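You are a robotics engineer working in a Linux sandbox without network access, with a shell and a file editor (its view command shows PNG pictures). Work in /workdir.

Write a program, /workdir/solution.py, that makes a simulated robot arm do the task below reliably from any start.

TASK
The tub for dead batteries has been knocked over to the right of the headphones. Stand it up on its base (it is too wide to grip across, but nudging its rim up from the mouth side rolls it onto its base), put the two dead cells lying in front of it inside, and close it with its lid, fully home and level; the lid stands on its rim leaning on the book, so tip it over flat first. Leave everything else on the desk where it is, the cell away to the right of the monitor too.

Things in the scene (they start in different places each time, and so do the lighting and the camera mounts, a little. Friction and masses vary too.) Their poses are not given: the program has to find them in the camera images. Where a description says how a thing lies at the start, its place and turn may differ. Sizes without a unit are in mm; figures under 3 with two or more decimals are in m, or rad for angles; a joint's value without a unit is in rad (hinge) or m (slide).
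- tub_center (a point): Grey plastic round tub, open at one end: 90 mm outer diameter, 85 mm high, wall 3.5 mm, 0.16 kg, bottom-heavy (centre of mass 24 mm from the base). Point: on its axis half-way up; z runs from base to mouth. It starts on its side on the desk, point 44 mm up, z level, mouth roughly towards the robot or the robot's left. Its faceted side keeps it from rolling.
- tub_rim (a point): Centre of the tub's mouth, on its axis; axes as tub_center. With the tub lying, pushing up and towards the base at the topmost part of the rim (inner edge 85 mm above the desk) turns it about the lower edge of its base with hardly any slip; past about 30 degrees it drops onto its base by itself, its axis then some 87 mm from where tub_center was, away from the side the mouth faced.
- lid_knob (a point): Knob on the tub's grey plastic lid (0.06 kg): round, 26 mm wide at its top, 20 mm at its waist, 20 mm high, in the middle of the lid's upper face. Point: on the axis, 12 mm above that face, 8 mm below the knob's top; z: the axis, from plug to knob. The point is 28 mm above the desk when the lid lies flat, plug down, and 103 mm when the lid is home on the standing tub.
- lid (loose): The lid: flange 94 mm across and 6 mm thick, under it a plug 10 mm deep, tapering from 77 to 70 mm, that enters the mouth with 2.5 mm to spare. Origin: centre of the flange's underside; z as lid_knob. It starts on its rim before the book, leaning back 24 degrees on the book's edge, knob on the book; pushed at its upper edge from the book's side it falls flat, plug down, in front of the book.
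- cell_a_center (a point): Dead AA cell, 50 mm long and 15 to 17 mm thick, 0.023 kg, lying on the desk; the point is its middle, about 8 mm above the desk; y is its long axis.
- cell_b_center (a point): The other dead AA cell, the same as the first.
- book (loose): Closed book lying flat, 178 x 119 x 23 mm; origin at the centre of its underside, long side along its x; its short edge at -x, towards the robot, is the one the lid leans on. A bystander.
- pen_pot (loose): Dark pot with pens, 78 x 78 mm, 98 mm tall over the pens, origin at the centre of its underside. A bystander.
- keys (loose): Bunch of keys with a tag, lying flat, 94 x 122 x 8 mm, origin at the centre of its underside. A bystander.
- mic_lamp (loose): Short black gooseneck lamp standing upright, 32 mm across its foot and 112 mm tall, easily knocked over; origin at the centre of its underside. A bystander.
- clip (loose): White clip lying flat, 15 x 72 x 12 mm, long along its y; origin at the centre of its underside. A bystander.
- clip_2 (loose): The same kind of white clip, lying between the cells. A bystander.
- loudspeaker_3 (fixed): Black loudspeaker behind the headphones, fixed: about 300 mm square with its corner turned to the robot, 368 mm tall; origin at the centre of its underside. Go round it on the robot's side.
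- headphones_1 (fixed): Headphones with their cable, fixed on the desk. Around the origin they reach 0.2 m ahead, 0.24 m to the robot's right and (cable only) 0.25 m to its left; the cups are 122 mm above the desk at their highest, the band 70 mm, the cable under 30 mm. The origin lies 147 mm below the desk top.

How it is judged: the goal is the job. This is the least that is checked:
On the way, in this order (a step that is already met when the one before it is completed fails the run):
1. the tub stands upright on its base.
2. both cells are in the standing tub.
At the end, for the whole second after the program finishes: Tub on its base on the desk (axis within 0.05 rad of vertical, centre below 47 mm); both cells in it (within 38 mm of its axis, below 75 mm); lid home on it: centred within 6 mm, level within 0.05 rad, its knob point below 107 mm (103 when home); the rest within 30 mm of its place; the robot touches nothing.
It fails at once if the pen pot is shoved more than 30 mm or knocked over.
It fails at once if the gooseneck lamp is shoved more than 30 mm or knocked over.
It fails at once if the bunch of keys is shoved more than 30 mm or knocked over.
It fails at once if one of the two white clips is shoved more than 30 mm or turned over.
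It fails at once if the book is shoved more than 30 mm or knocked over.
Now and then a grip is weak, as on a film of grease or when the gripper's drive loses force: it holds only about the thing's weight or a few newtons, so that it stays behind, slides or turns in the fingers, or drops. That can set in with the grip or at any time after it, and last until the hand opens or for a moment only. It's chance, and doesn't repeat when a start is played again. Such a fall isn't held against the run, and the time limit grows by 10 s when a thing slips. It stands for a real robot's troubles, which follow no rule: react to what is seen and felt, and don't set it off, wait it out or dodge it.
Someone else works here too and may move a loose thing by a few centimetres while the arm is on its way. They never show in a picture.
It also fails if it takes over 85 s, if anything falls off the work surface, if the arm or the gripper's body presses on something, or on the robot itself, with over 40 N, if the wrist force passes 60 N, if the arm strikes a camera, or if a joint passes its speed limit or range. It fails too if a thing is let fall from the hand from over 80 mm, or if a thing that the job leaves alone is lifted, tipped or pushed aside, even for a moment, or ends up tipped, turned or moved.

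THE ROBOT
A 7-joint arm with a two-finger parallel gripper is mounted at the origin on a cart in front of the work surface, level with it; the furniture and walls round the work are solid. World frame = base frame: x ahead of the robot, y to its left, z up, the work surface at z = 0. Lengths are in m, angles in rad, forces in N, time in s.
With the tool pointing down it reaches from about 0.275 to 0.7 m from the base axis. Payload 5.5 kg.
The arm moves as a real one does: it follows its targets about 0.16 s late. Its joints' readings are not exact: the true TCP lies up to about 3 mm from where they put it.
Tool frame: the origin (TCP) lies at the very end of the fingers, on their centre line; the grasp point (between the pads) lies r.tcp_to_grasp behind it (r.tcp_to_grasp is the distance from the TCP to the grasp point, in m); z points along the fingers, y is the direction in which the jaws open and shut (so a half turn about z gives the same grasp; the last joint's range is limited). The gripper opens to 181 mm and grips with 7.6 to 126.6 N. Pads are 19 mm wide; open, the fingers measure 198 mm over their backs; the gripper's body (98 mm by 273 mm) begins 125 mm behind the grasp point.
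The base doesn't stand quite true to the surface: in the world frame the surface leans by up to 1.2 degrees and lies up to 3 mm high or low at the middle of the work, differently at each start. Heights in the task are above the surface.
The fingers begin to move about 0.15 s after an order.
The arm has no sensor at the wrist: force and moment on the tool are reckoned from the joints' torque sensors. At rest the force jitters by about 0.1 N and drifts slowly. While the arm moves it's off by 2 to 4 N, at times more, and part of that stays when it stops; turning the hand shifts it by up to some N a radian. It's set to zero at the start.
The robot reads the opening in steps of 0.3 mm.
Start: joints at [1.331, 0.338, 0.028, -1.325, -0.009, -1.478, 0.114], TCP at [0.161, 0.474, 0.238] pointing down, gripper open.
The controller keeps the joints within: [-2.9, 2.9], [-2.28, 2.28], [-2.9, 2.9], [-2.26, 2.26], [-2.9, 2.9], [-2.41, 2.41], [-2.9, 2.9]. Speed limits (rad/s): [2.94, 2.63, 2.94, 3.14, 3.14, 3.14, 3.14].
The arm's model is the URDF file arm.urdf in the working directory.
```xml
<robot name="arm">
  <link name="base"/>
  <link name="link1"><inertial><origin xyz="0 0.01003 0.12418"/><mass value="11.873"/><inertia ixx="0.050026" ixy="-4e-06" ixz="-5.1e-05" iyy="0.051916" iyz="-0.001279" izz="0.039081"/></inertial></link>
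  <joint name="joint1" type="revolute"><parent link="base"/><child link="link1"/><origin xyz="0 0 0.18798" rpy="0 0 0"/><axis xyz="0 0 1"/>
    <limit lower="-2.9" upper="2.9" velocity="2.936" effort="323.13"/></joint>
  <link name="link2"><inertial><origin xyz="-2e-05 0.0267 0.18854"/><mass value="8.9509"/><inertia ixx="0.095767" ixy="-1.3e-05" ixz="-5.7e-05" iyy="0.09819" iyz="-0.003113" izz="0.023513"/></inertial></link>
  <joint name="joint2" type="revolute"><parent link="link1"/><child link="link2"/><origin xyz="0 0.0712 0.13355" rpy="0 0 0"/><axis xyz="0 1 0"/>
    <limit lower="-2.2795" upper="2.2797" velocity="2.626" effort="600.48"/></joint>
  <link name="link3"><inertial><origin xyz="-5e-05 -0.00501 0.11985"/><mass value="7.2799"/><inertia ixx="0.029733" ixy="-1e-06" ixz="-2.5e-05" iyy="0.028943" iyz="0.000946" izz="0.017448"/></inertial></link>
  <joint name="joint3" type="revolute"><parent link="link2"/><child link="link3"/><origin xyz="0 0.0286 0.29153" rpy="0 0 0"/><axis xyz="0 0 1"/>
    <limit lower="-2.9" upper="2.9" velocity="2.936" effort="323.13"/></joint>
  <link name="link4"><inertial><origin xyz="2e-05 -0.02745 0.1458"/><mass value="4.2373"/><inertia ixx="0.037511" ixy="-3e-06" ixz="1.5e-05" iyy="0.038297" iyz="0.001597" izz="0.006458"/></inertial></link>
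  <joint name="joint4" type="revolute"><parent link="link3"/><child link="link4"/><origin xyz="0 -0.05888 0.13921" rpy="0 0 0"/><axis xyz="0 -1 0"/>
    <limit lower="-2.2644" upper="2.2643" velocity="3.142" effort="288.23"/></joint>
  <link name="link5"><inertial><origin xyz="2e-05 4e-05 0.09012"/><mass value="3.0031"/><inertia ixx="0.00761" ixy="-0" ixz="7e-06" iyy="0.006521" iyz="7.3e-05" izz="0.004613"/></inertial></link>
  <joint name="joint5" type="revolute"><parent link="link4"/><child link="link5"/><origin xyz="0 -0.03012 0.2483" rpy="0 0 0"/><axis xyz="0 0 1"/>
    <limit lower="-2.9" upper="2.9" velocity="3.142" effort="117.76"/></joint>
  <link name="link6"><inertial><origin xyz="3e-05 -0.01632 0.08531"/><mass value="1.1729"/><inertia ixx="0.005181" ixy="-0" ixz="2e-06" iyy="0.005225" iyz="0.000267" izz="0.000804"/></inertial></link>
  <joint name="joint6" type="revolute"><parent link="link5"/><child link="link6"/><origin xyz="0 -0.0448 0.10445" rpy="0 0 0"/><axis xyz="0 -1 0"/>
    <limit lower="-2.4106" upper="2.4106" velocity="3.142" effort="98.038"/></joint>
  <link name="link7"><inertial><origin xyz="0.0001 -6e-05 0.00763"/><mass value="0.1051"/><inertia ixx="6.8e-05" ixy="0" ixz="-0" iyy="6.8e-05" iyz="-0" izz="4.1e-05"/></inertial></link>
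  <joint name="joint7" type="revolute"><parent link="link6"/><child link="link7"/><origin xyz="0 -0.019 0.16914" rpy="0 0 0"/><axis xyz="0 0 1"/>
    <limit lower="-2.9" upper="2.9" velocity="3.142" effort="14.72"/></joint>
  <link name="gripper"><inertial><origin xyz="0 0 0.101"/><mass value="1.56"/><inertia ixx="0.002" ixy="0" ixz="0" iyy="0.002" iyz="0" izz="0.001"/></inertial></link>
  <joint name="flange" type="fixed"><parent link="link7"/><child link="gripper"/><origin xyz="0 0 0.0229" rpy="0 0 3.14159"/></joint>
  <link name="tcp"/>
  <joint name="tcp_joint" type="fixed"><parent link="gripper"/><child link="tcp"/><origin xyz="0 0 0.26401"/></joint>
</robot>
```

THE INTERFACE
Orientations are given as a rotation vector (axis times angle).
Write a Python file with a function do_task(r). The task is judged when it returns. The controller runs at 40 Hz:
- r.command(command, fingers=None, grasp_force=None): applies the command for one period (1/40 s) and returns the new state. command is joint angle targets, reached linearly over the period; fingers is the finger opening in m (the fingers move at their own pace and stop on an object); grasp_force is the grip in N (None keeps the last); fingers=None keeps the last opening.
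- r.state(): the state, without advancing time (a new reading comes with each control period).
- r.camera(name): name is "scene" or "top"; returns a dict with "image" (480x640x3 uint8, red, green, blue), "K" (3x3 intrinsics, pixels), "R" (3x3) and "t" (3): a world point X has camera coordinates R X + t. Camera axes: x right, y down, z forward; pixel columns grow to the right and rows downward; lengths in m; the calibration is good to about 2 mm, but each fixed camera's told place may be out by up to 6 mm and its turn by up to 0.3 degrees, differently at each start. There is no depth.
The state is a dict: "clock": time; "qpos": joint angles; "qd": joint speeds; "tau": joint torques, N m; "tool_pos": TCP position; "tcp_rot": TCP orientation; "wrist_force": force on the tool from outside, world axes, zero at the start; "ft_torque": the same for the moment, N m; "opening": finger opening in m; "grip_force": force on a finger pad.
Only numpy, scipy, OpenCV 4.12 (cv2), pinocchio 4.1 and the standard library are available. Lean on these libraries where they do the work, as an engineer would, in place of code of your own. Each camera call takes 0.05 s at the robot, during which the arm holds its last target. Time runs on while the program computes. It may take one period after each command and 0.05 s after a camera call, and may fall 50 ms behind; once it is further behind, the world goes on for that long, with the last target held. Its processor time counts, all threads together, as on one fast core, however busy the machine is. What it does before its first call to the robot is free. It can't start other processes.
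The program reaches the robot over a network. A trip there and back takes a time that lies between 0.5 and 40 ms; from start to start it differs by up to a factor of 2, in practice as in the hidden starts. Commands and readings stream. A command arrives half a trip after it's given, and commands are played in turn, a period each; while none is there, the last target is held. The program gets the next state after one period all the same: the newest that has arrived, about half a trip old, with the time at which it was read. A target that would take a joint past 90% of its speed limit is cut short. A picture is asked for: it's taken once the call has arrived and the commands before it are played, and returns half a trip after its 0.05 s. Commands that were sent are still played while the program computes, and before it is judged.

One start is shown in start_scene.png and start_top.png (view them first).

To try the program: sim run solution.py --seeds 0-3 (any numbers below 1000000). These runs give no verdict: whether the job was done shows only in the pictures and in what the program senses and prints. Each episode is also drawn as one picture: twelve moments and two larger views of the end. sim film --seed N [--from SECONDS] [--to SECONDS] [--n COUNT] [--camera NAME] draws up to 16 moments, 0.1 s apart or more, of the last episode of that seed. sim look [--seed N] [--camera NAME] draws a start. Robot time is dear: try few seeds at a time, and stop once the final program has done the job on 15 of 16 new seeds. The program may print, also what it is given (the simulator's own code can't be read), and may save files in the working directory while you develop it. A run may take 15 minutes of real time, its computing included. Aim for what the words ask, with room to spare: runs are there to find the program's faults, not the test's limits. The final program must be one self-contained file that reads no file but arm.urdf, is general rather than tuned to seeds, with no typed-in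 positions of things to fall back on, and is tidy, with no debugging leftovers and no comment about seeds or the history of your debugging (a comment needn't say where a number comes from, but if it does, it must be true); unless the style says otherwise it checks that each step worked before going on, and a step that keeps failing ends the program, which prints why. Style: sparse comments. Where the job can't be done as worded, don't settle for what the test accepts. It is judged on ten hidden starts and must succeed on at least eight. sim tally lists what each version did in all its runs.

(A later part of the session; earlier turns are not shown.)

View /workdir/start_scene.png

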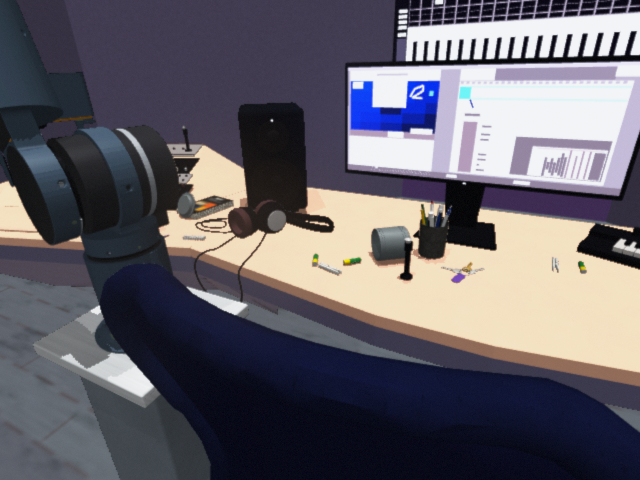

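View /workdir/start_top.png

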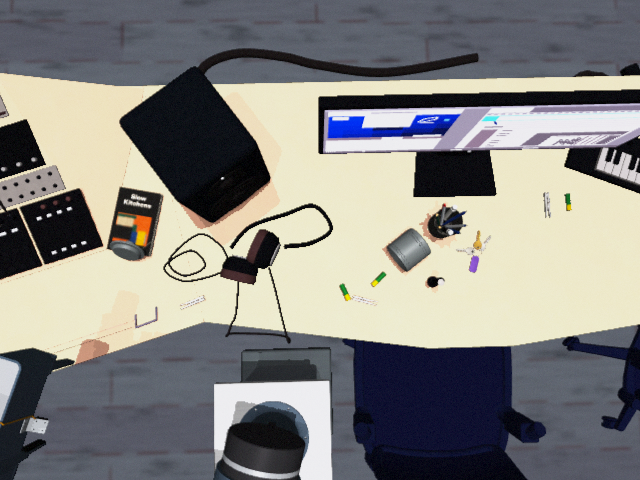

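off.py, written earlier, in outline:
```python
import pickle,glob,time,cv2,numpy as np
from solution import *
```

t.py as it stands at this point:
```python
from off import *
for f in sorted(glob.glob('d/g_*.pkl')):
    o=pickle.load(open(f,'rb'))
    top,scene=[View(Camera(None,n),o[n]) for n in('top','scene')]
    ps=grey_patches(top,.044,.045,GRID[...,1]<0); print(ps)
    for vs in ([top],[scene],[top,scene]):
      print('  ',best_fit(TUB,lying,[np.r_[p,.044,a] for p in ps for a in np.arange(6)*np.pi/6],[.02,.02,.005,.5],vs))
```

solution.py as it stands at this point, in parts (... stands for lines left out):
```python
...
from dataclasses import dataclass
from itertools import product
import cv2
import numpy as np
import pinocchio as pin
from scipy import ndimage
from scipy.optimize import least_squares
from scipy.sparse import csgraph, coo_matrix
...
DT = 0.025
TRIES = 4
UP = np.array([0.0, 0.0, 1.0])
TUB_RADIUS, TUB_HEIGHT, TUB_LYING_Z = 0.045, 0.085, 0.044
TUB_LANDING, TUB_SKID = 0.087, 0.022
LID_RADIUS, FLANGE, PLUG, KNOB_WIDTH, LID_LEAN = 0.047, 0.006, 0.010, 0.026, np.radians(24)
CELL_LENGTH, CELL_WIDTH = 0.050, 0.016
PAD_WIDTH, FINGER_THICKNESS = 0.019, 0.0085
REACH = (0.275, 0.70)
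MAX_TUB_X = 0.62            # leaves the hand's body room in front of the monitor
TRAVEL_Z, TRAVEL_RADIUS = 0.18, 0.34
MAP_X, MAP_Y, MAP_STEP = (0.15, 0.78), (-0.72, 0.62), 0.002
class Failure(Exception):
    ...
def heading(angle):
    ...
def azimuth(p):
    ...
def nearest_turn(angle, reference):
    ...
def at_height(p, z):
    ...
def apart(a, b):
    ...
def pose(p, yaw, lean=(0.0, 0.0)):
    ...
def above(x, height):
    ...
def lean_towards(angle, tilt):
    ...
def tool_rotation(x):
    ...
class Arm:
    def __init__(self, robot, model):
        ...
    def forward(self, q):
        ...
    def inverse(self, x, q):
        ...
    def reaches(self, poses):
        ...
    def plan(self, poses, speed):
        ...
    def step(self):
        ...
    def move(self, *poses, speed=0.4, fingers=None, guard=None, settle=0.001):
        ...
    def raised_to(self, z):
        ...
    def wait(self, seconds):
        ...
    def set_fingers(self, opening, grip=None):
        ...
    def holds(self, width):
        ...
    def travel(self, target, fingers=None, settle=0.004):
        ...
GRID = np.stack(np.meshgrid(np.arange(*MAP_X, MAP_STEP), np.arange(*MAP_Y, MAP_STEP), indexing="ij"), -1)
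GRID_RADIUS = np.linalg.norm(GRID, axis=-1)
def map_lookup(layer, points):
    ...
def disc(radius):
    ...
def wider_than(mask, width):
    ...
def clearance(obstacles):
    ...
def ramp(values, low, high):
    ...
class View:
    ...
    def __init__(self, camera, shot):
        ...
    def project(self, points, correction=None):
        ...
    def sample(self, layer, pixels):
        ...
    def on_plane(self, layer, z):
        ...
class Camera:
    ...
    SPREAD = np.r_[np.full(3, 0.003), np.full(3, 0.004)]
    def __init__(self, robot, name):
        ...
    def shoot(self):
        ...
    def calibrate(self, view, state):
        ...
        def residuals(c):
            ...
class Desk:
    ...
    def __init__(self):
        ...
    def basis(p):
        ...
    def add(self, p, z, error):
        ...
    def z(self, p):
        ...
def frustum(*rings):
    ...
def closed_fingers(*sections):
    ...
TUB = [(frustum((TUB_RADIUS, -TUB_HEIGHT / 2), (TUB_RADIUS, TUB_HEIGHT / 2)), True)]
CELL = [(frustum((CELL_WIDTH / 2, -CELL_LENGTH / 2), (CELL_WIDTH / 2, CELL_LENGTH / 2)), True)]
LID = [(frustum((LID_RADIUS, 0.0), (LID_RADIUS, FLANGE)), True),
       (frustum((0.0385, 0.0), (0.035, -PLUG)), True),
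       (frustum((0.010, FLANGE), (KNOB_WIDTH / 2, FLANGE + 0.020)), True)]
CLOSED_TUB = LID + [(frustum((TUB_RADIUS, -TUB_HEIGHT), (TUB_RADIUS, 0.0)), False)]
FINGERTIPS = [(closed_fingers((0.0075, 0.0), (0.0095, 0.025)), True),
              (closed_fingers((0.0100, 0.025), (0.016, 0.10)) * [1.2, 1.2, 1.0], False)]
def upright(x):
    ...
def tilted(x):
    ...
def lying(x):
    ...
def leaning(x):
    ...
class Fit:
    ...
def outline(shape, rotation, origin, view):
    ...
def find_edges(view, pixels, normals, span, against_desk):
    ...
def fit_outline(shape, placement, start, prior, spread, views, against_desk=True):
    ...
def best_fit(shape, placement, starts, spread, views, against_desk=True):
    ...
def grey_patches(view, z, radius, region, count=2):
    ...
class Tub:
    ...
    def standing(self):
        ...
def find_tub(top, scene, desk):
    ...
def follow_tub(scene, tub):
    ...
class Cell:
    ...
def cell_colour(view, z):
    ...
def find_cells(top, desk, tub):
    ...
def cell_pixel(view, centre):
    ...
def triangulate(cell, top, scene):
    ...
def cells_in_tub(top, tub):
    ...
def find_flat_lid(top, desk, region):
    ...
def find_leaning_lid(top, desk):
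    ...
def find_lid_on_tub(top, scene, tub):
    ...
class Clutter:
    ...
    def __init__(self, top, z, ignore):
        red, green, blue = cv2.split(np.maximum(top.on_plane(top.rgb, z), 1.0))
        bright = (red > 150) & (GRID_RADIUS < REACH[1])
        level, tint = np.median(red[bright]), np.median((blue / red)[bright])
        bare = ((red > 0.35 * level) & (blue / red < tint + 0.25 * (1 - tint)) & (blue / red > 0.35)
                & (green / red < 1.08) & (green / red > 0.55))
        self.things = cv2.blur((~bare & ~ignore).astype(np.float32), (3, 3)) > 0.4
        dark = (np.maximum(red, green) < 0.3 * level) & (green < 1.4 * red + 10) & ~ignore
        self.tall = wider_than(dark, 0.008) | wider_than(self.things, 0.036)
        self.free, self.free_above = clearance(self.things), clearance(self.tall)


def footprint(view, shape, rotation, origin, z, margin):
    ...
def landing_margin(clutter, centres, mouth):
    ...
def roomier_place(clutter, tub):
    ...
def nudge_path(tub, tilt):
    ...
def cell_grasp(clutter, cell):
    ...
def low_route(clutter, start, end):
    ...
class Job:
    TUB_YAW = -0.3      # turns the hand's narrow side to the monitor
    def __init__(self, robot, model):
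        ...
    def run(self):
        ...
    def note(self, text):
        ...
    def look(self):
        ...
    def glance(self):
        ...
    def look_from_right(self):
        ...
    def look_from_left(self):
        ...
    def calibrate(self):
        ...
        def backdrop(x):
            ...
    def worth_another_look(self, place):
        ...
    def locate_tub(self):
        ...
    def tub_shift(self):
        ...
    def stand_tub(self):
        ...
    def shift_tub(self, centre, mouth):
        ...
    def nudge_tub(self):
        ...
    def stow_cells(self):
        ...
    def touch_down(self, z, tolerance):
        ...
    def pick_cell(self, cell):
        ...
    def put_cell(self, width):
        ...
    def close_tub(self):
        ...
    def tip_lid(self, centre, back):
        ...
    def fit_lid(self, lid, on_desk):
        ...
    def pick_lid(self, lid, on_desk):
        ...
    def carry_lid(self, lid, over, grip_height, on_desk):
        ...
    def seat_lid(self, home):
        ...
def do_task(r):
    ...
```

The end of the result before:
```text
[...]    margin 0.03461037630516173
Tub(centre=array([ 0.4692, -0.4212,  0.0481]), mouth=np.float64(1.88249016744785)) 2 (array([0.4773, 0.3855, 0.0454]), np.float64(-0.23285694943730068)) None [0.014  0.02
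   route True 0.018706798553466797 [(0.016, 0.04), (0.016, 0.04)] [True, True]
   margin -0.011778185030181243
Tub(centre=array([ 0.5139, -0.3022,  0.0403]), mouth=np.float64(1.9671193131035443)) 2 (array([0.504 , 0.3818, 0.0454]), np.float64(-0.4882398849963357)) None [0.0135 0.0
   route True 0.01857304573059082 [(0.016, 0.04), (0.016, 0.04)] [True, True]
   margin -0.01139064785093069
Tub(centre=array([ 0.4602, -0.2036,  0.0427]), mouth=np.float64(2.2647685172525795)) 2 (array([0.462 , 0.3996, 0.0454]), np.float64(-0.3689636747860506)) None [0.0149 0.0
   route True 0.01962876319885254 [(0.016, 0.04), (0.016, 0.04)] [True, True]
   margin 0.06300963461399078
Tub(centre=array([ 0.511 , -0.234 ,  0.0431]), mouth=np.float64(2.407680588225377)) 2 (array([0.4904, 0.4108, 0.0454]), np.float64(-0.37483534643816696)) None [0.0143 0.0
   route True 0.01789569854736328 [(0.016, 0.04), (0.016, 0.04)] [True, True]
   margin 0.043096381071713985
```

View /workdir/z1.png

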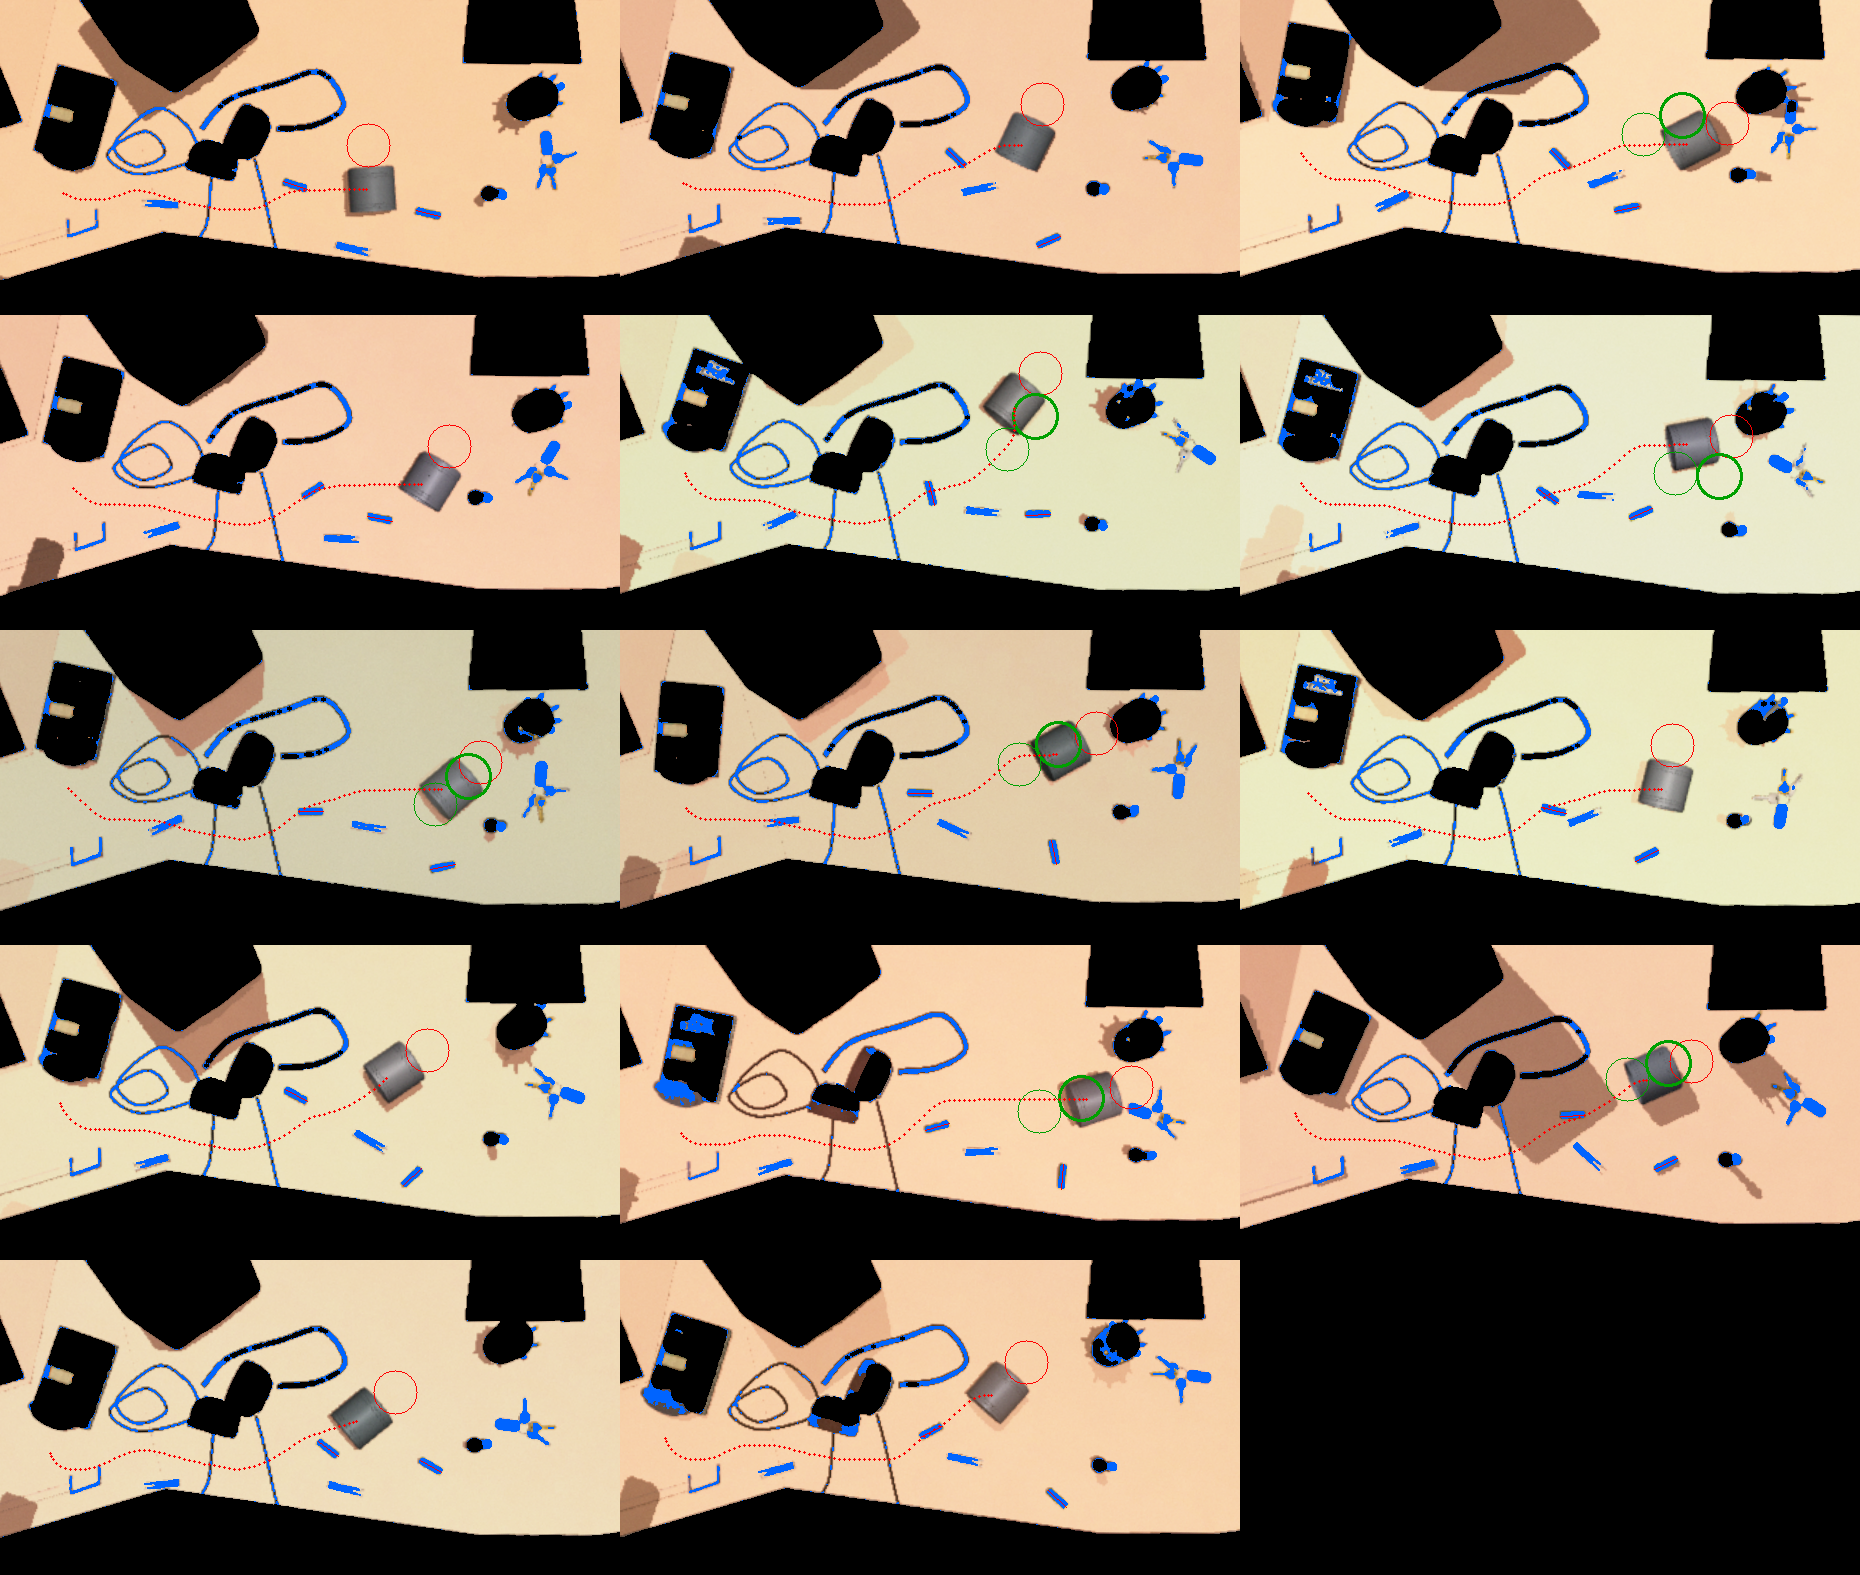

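```bash
cd /workdir; cat > t.py <<'E'
from off import *
for k,f in enumerate(sorted(glob.glob('d/g_*.pkl'))):
    o=pickle.load(open(f,'rb'))
    top=View(Camera(None,'top'),o['top']); m=top.on_plane(top.rgb,0)
    pad=m[(abs(GRID[...,0]-.432)<.005)&(abs(GRID[...,1]-.085)<.015)]
    sh=m[(GRID[...,0]>.62)&(GRID[...,0]<.7)&(GRID[...,1]<-.03)&(GRID[...,1]>-.3)|(abs(GRID[...,0]-.55)<.05)&(abs(GRID[...,1]+.45)<.1)]
    sh=sh[(sh[:,0]>60)&(sh[:,0]<200)&(sh[:,2]<.75*sh[:,0])]
    print(k,np.median(pad,0).round(),np.median(sh,0).round(),len(sh))
E
python3 t.py; cat solution.py wrap.txt > dev.py; sim run dev.py --seeds 4
```

```text
0 [69. 39. 35.] [155. 108.  80.] 793
1 [115.  82.  68.] [128.  91.  68.] 518
2 [117.  93.  77.] [157. 110.  85.] 2468
3 [69. 40. 39.] [123.  87.  70.] 263
4 [65. 40. 38.] [180. 126.  96.] 353
5 [67. 39. 38.] [147. 119.  90.] 145
6 [72. 53. 45.] [183. 136. 110.] 684
7 [64. 37. 35.] [139. 110.  88.] 478
8 [68. 42. 42.] [100.  77.  52.] 214
9 [225. 208. 168.] [176. 131. 102.] 814
10 [104.  60.  48.] [134.  93.  71.] 883
11 [63. 36. 35.] [173. 123.  98.] 2322
12 [67. 41. 38.] [152. 120.  96.] 372
13 [118.  80.  56.] [81. 58. 31.] 930
seed 4: ran (1.41 s)
  peaks (forces smoothed over 0.04 s; joint_speed as a share of its limit): {'wrist_N': 0.06, 'joint_speed': 0.0}
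  printed:
    Stopped: the arm cannot reach [ 0.327 -0.219  0.186].
    d/r_21781988.pkl
1 run
```

```bash
cd /workdir; sed -i 's/(red > 0.35 \* level)/(red > 0.42 * level)/; s/(green \/ red > 0.55)/(green \/ red > 0.64)/' solution.py; cat > mock.py <<'E'
from solution import *
np.set_printoptions(precision=3,suppress=True,linewidth=150)
M=pin.buildModelFromUrdf('arm.urdf')
class Mock:
    def __init__(s): s.q=np.array([1.331,0.338,0.028,-1.325,-0.009,-1.478,0.114]); s.D=M.createData(); s.t=0; s.Q=[]; s.o=.18
    def state(s):
        pin.framesForwardKinematics(M,s.D,s.q); f=s.D.oMf[M.getFrameId('tcp')]
        return dict(clock=s.t,qpos=s.q,qd=np.zeros(7),tool_pos=f.translation.copy(),tcp_rot=pin.log3(f.rotation),wrist_force=np.zeros(3),opening=s.o)
    def command(s,q,fingers=None,grasp_force=None): s.q=q; s.t+=DT; s.Q.append(q); return s.state()
if __name__=='__main__':
  for x in np.arange(.32,.48,.03):
    for y in np.arange(-.4,-.21,.06):
      for z in (.145,.17):
        r=Mock(); a=Arm(r,M)
        try: a.travel(pose((x,y,z),-np.pi/2,lean_towards(-np.pi/2,.8))); print(round(x,2),round(y,2),z,round(r.t,1),abs(np.array(r.Q)).max(0))
        except Failure as e: print(round(x,2),round(y,2),z,e)
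E
python3 mock.py
```

```text
0.32 -0.4 0.145 the arm cannot reach [ 0.296 -0.177  0.19 ]
0.32 -0.4 0.17 the arm cannot reach [ 0.296 -0.177  0.19 ]
0.32 -0.34 0.145 the arm cannot reach [ 0.304 -0.183  0.188]
0.32 -0.34 0.17 the arm cannot reach [ 0.304 -0.183  0.188]
0.32 -0.28 0.145 the arm cannot reach [ 0.314 -0.186  0.186]
0.32 -0.28 0.17 the arm cannot reach [ 0.314 -0.186  0.186]
0.32 -0.22 0.145 the arm cannot reach [ 0.321 -0.185  0.177]
0.32 -0.22 0.17 the arm cannot reach [ 0.321 -0.185  0.181]
0.35 -0.4 0.145 the arm cannot reach [ 0.302 -0.179  0.189]
0.35 -0.4 0.17 the arm cannot reach [ 0.302 -0.179  0.189]
0.35 -0.34 0.145 the arm cannot reach [ 0.316 -0.196  0.187]
0.35 -0.34 0.17 the arm cannot reach [ 0.316 -0.196  0.187]
0.35 -0.28 0.145 the arm cannot reach [ 0.339 -0.232  0.18 ]
0.35 -0.28 0.17 the arm cannot reach [ 0.339 -0.232  0.181]
0.35 -0.22 0.145 the arm cannot reach [ 0.349 -0.213  0.161]
0.35 -0.22 0.17 2.2 [1.351 0.346 0.    2.217 0.801 1.524 2.478]
0.38 -0.4 0.145 the arm cannot reach [ 0.312 -0.192  0.188]
0.38 -0.4 0.17 the arm cannot reach [ 0.312 -0.192  0.188]
0.38 -0.34 0.145 the arm cannot reach [ 0.38  -0.339  0.151]
0.38 -0.34 0.17 2.4 [1.351 0.346 0.    2.212 1.022 1.512 2.333]
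0.38 -0.28 0.145 2.3 [1.351 0.346 0.    2.216 0.954 1.519 2.461]
0.38 -0.28 0.17 2.3 [1.351 0.346 0.    2.183 0.916 1.519 2.39 ]
0.38 -0.22 0.145 2.3 [1.351 0.361 0.    2.169 0.839 1.527 2.504]
0.38 -0.22 0.17 2.2 [1.351 0.346 0.    2.138 0.812 1.527 2.444]
0.41 -0.4 0.145 2.5 [1.351 0.397 0.    2.212 1.151 1.51  2.326]
0.41 -0.4 0.17 2.5 [1.351 0.354 0.    2.212 1.095 1.51  2.244]
0.41 -0.34 0.145 2.4 [1.351 0.387 0.    2.167 1.052 1.515 2.377]
0.41 -0.34 0.17 2.4 [1.351 0.346 0.    2.167 1.006 1.515 2.303]
0.41 -0.28 0.145 2.4 [1.351 0.392 0.    2.129 0.946 1.521 2.424]
0.41 -0.28 0.17 2.3 [1.351 0.349 0.    2.115 0.912 1.521 2.358]
0.41 -0.22 0.145 2.3 [1.351 0.412 0.    2.085 0.843 1.53  2.466]
0.41 -0.22 0.17 2.3 [1.351 0.37  0.    2.055 0.819 1.53  2.409]
0.44 -0.4 0.145 2.6 [1.351 0.449 0.    2.181 1.115 1.512 2.286]
0.44 -0.4 0.17 2.5 [1.351 0.409 0.    2.181 1.065 1.512 2.21 ]
0.44 -0.34 0.145 2.5 [1.351 0.44  0.    2.133 1.029 1.517 2.338]
0.44 -0.34 0.17 2.4 [1.351 0.399 0.    2.133 0.988 1.517 2.269]
0.44 -0.28 0.145 2.4 [1.351 0.445 0.    2.077 0.936 1.524 2.385]
0.44 -0.28 0.17 2.4 [1.351 0.404 0.    2.077 0.905 1.524 2.324]
0.44 -0.22 0.145 2.3 [1.351 0.464 0.    2.012 0.844 1.532 2.426]
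0.44 -0.22 0.17 2.3 [1.351 0.424 0.    2.012 0.821 1.532 2.373]
0.47 -0.4 0.145 2.6 [1.351 0.502 0.    2.153 1.08  1.514 2.243]
0.47 -0.4 0.17 2.6 [1.351 0.465 0.    2.153 1.037 1.514 2.174]
0.47 -0.34 0.145 2.5 [1.351 0.493 0.    2.104 1.005 1.519 2.297]
0.47 -0.34 0.17 2.5 [1.351 0.455 0.    2.104 0.97  1.519 2.233]
0.47 -0.28 0.145 2.5 [1.351 0.498 0.    2.048 0.924 1.526 2.344]
0.47 -0.28 0.17 2.4 [1.351 0.46  0.    2.048 0.896 1.526 2.287]
0.47 -0.22 0.145 2.4 [1.351 0.516 0.    1.984 0.842 1.535 2.385]
0.47 -0.22 0.17 2.3 [1.351 0.478 0.    1.984 0.822 1.535 2.334]
```

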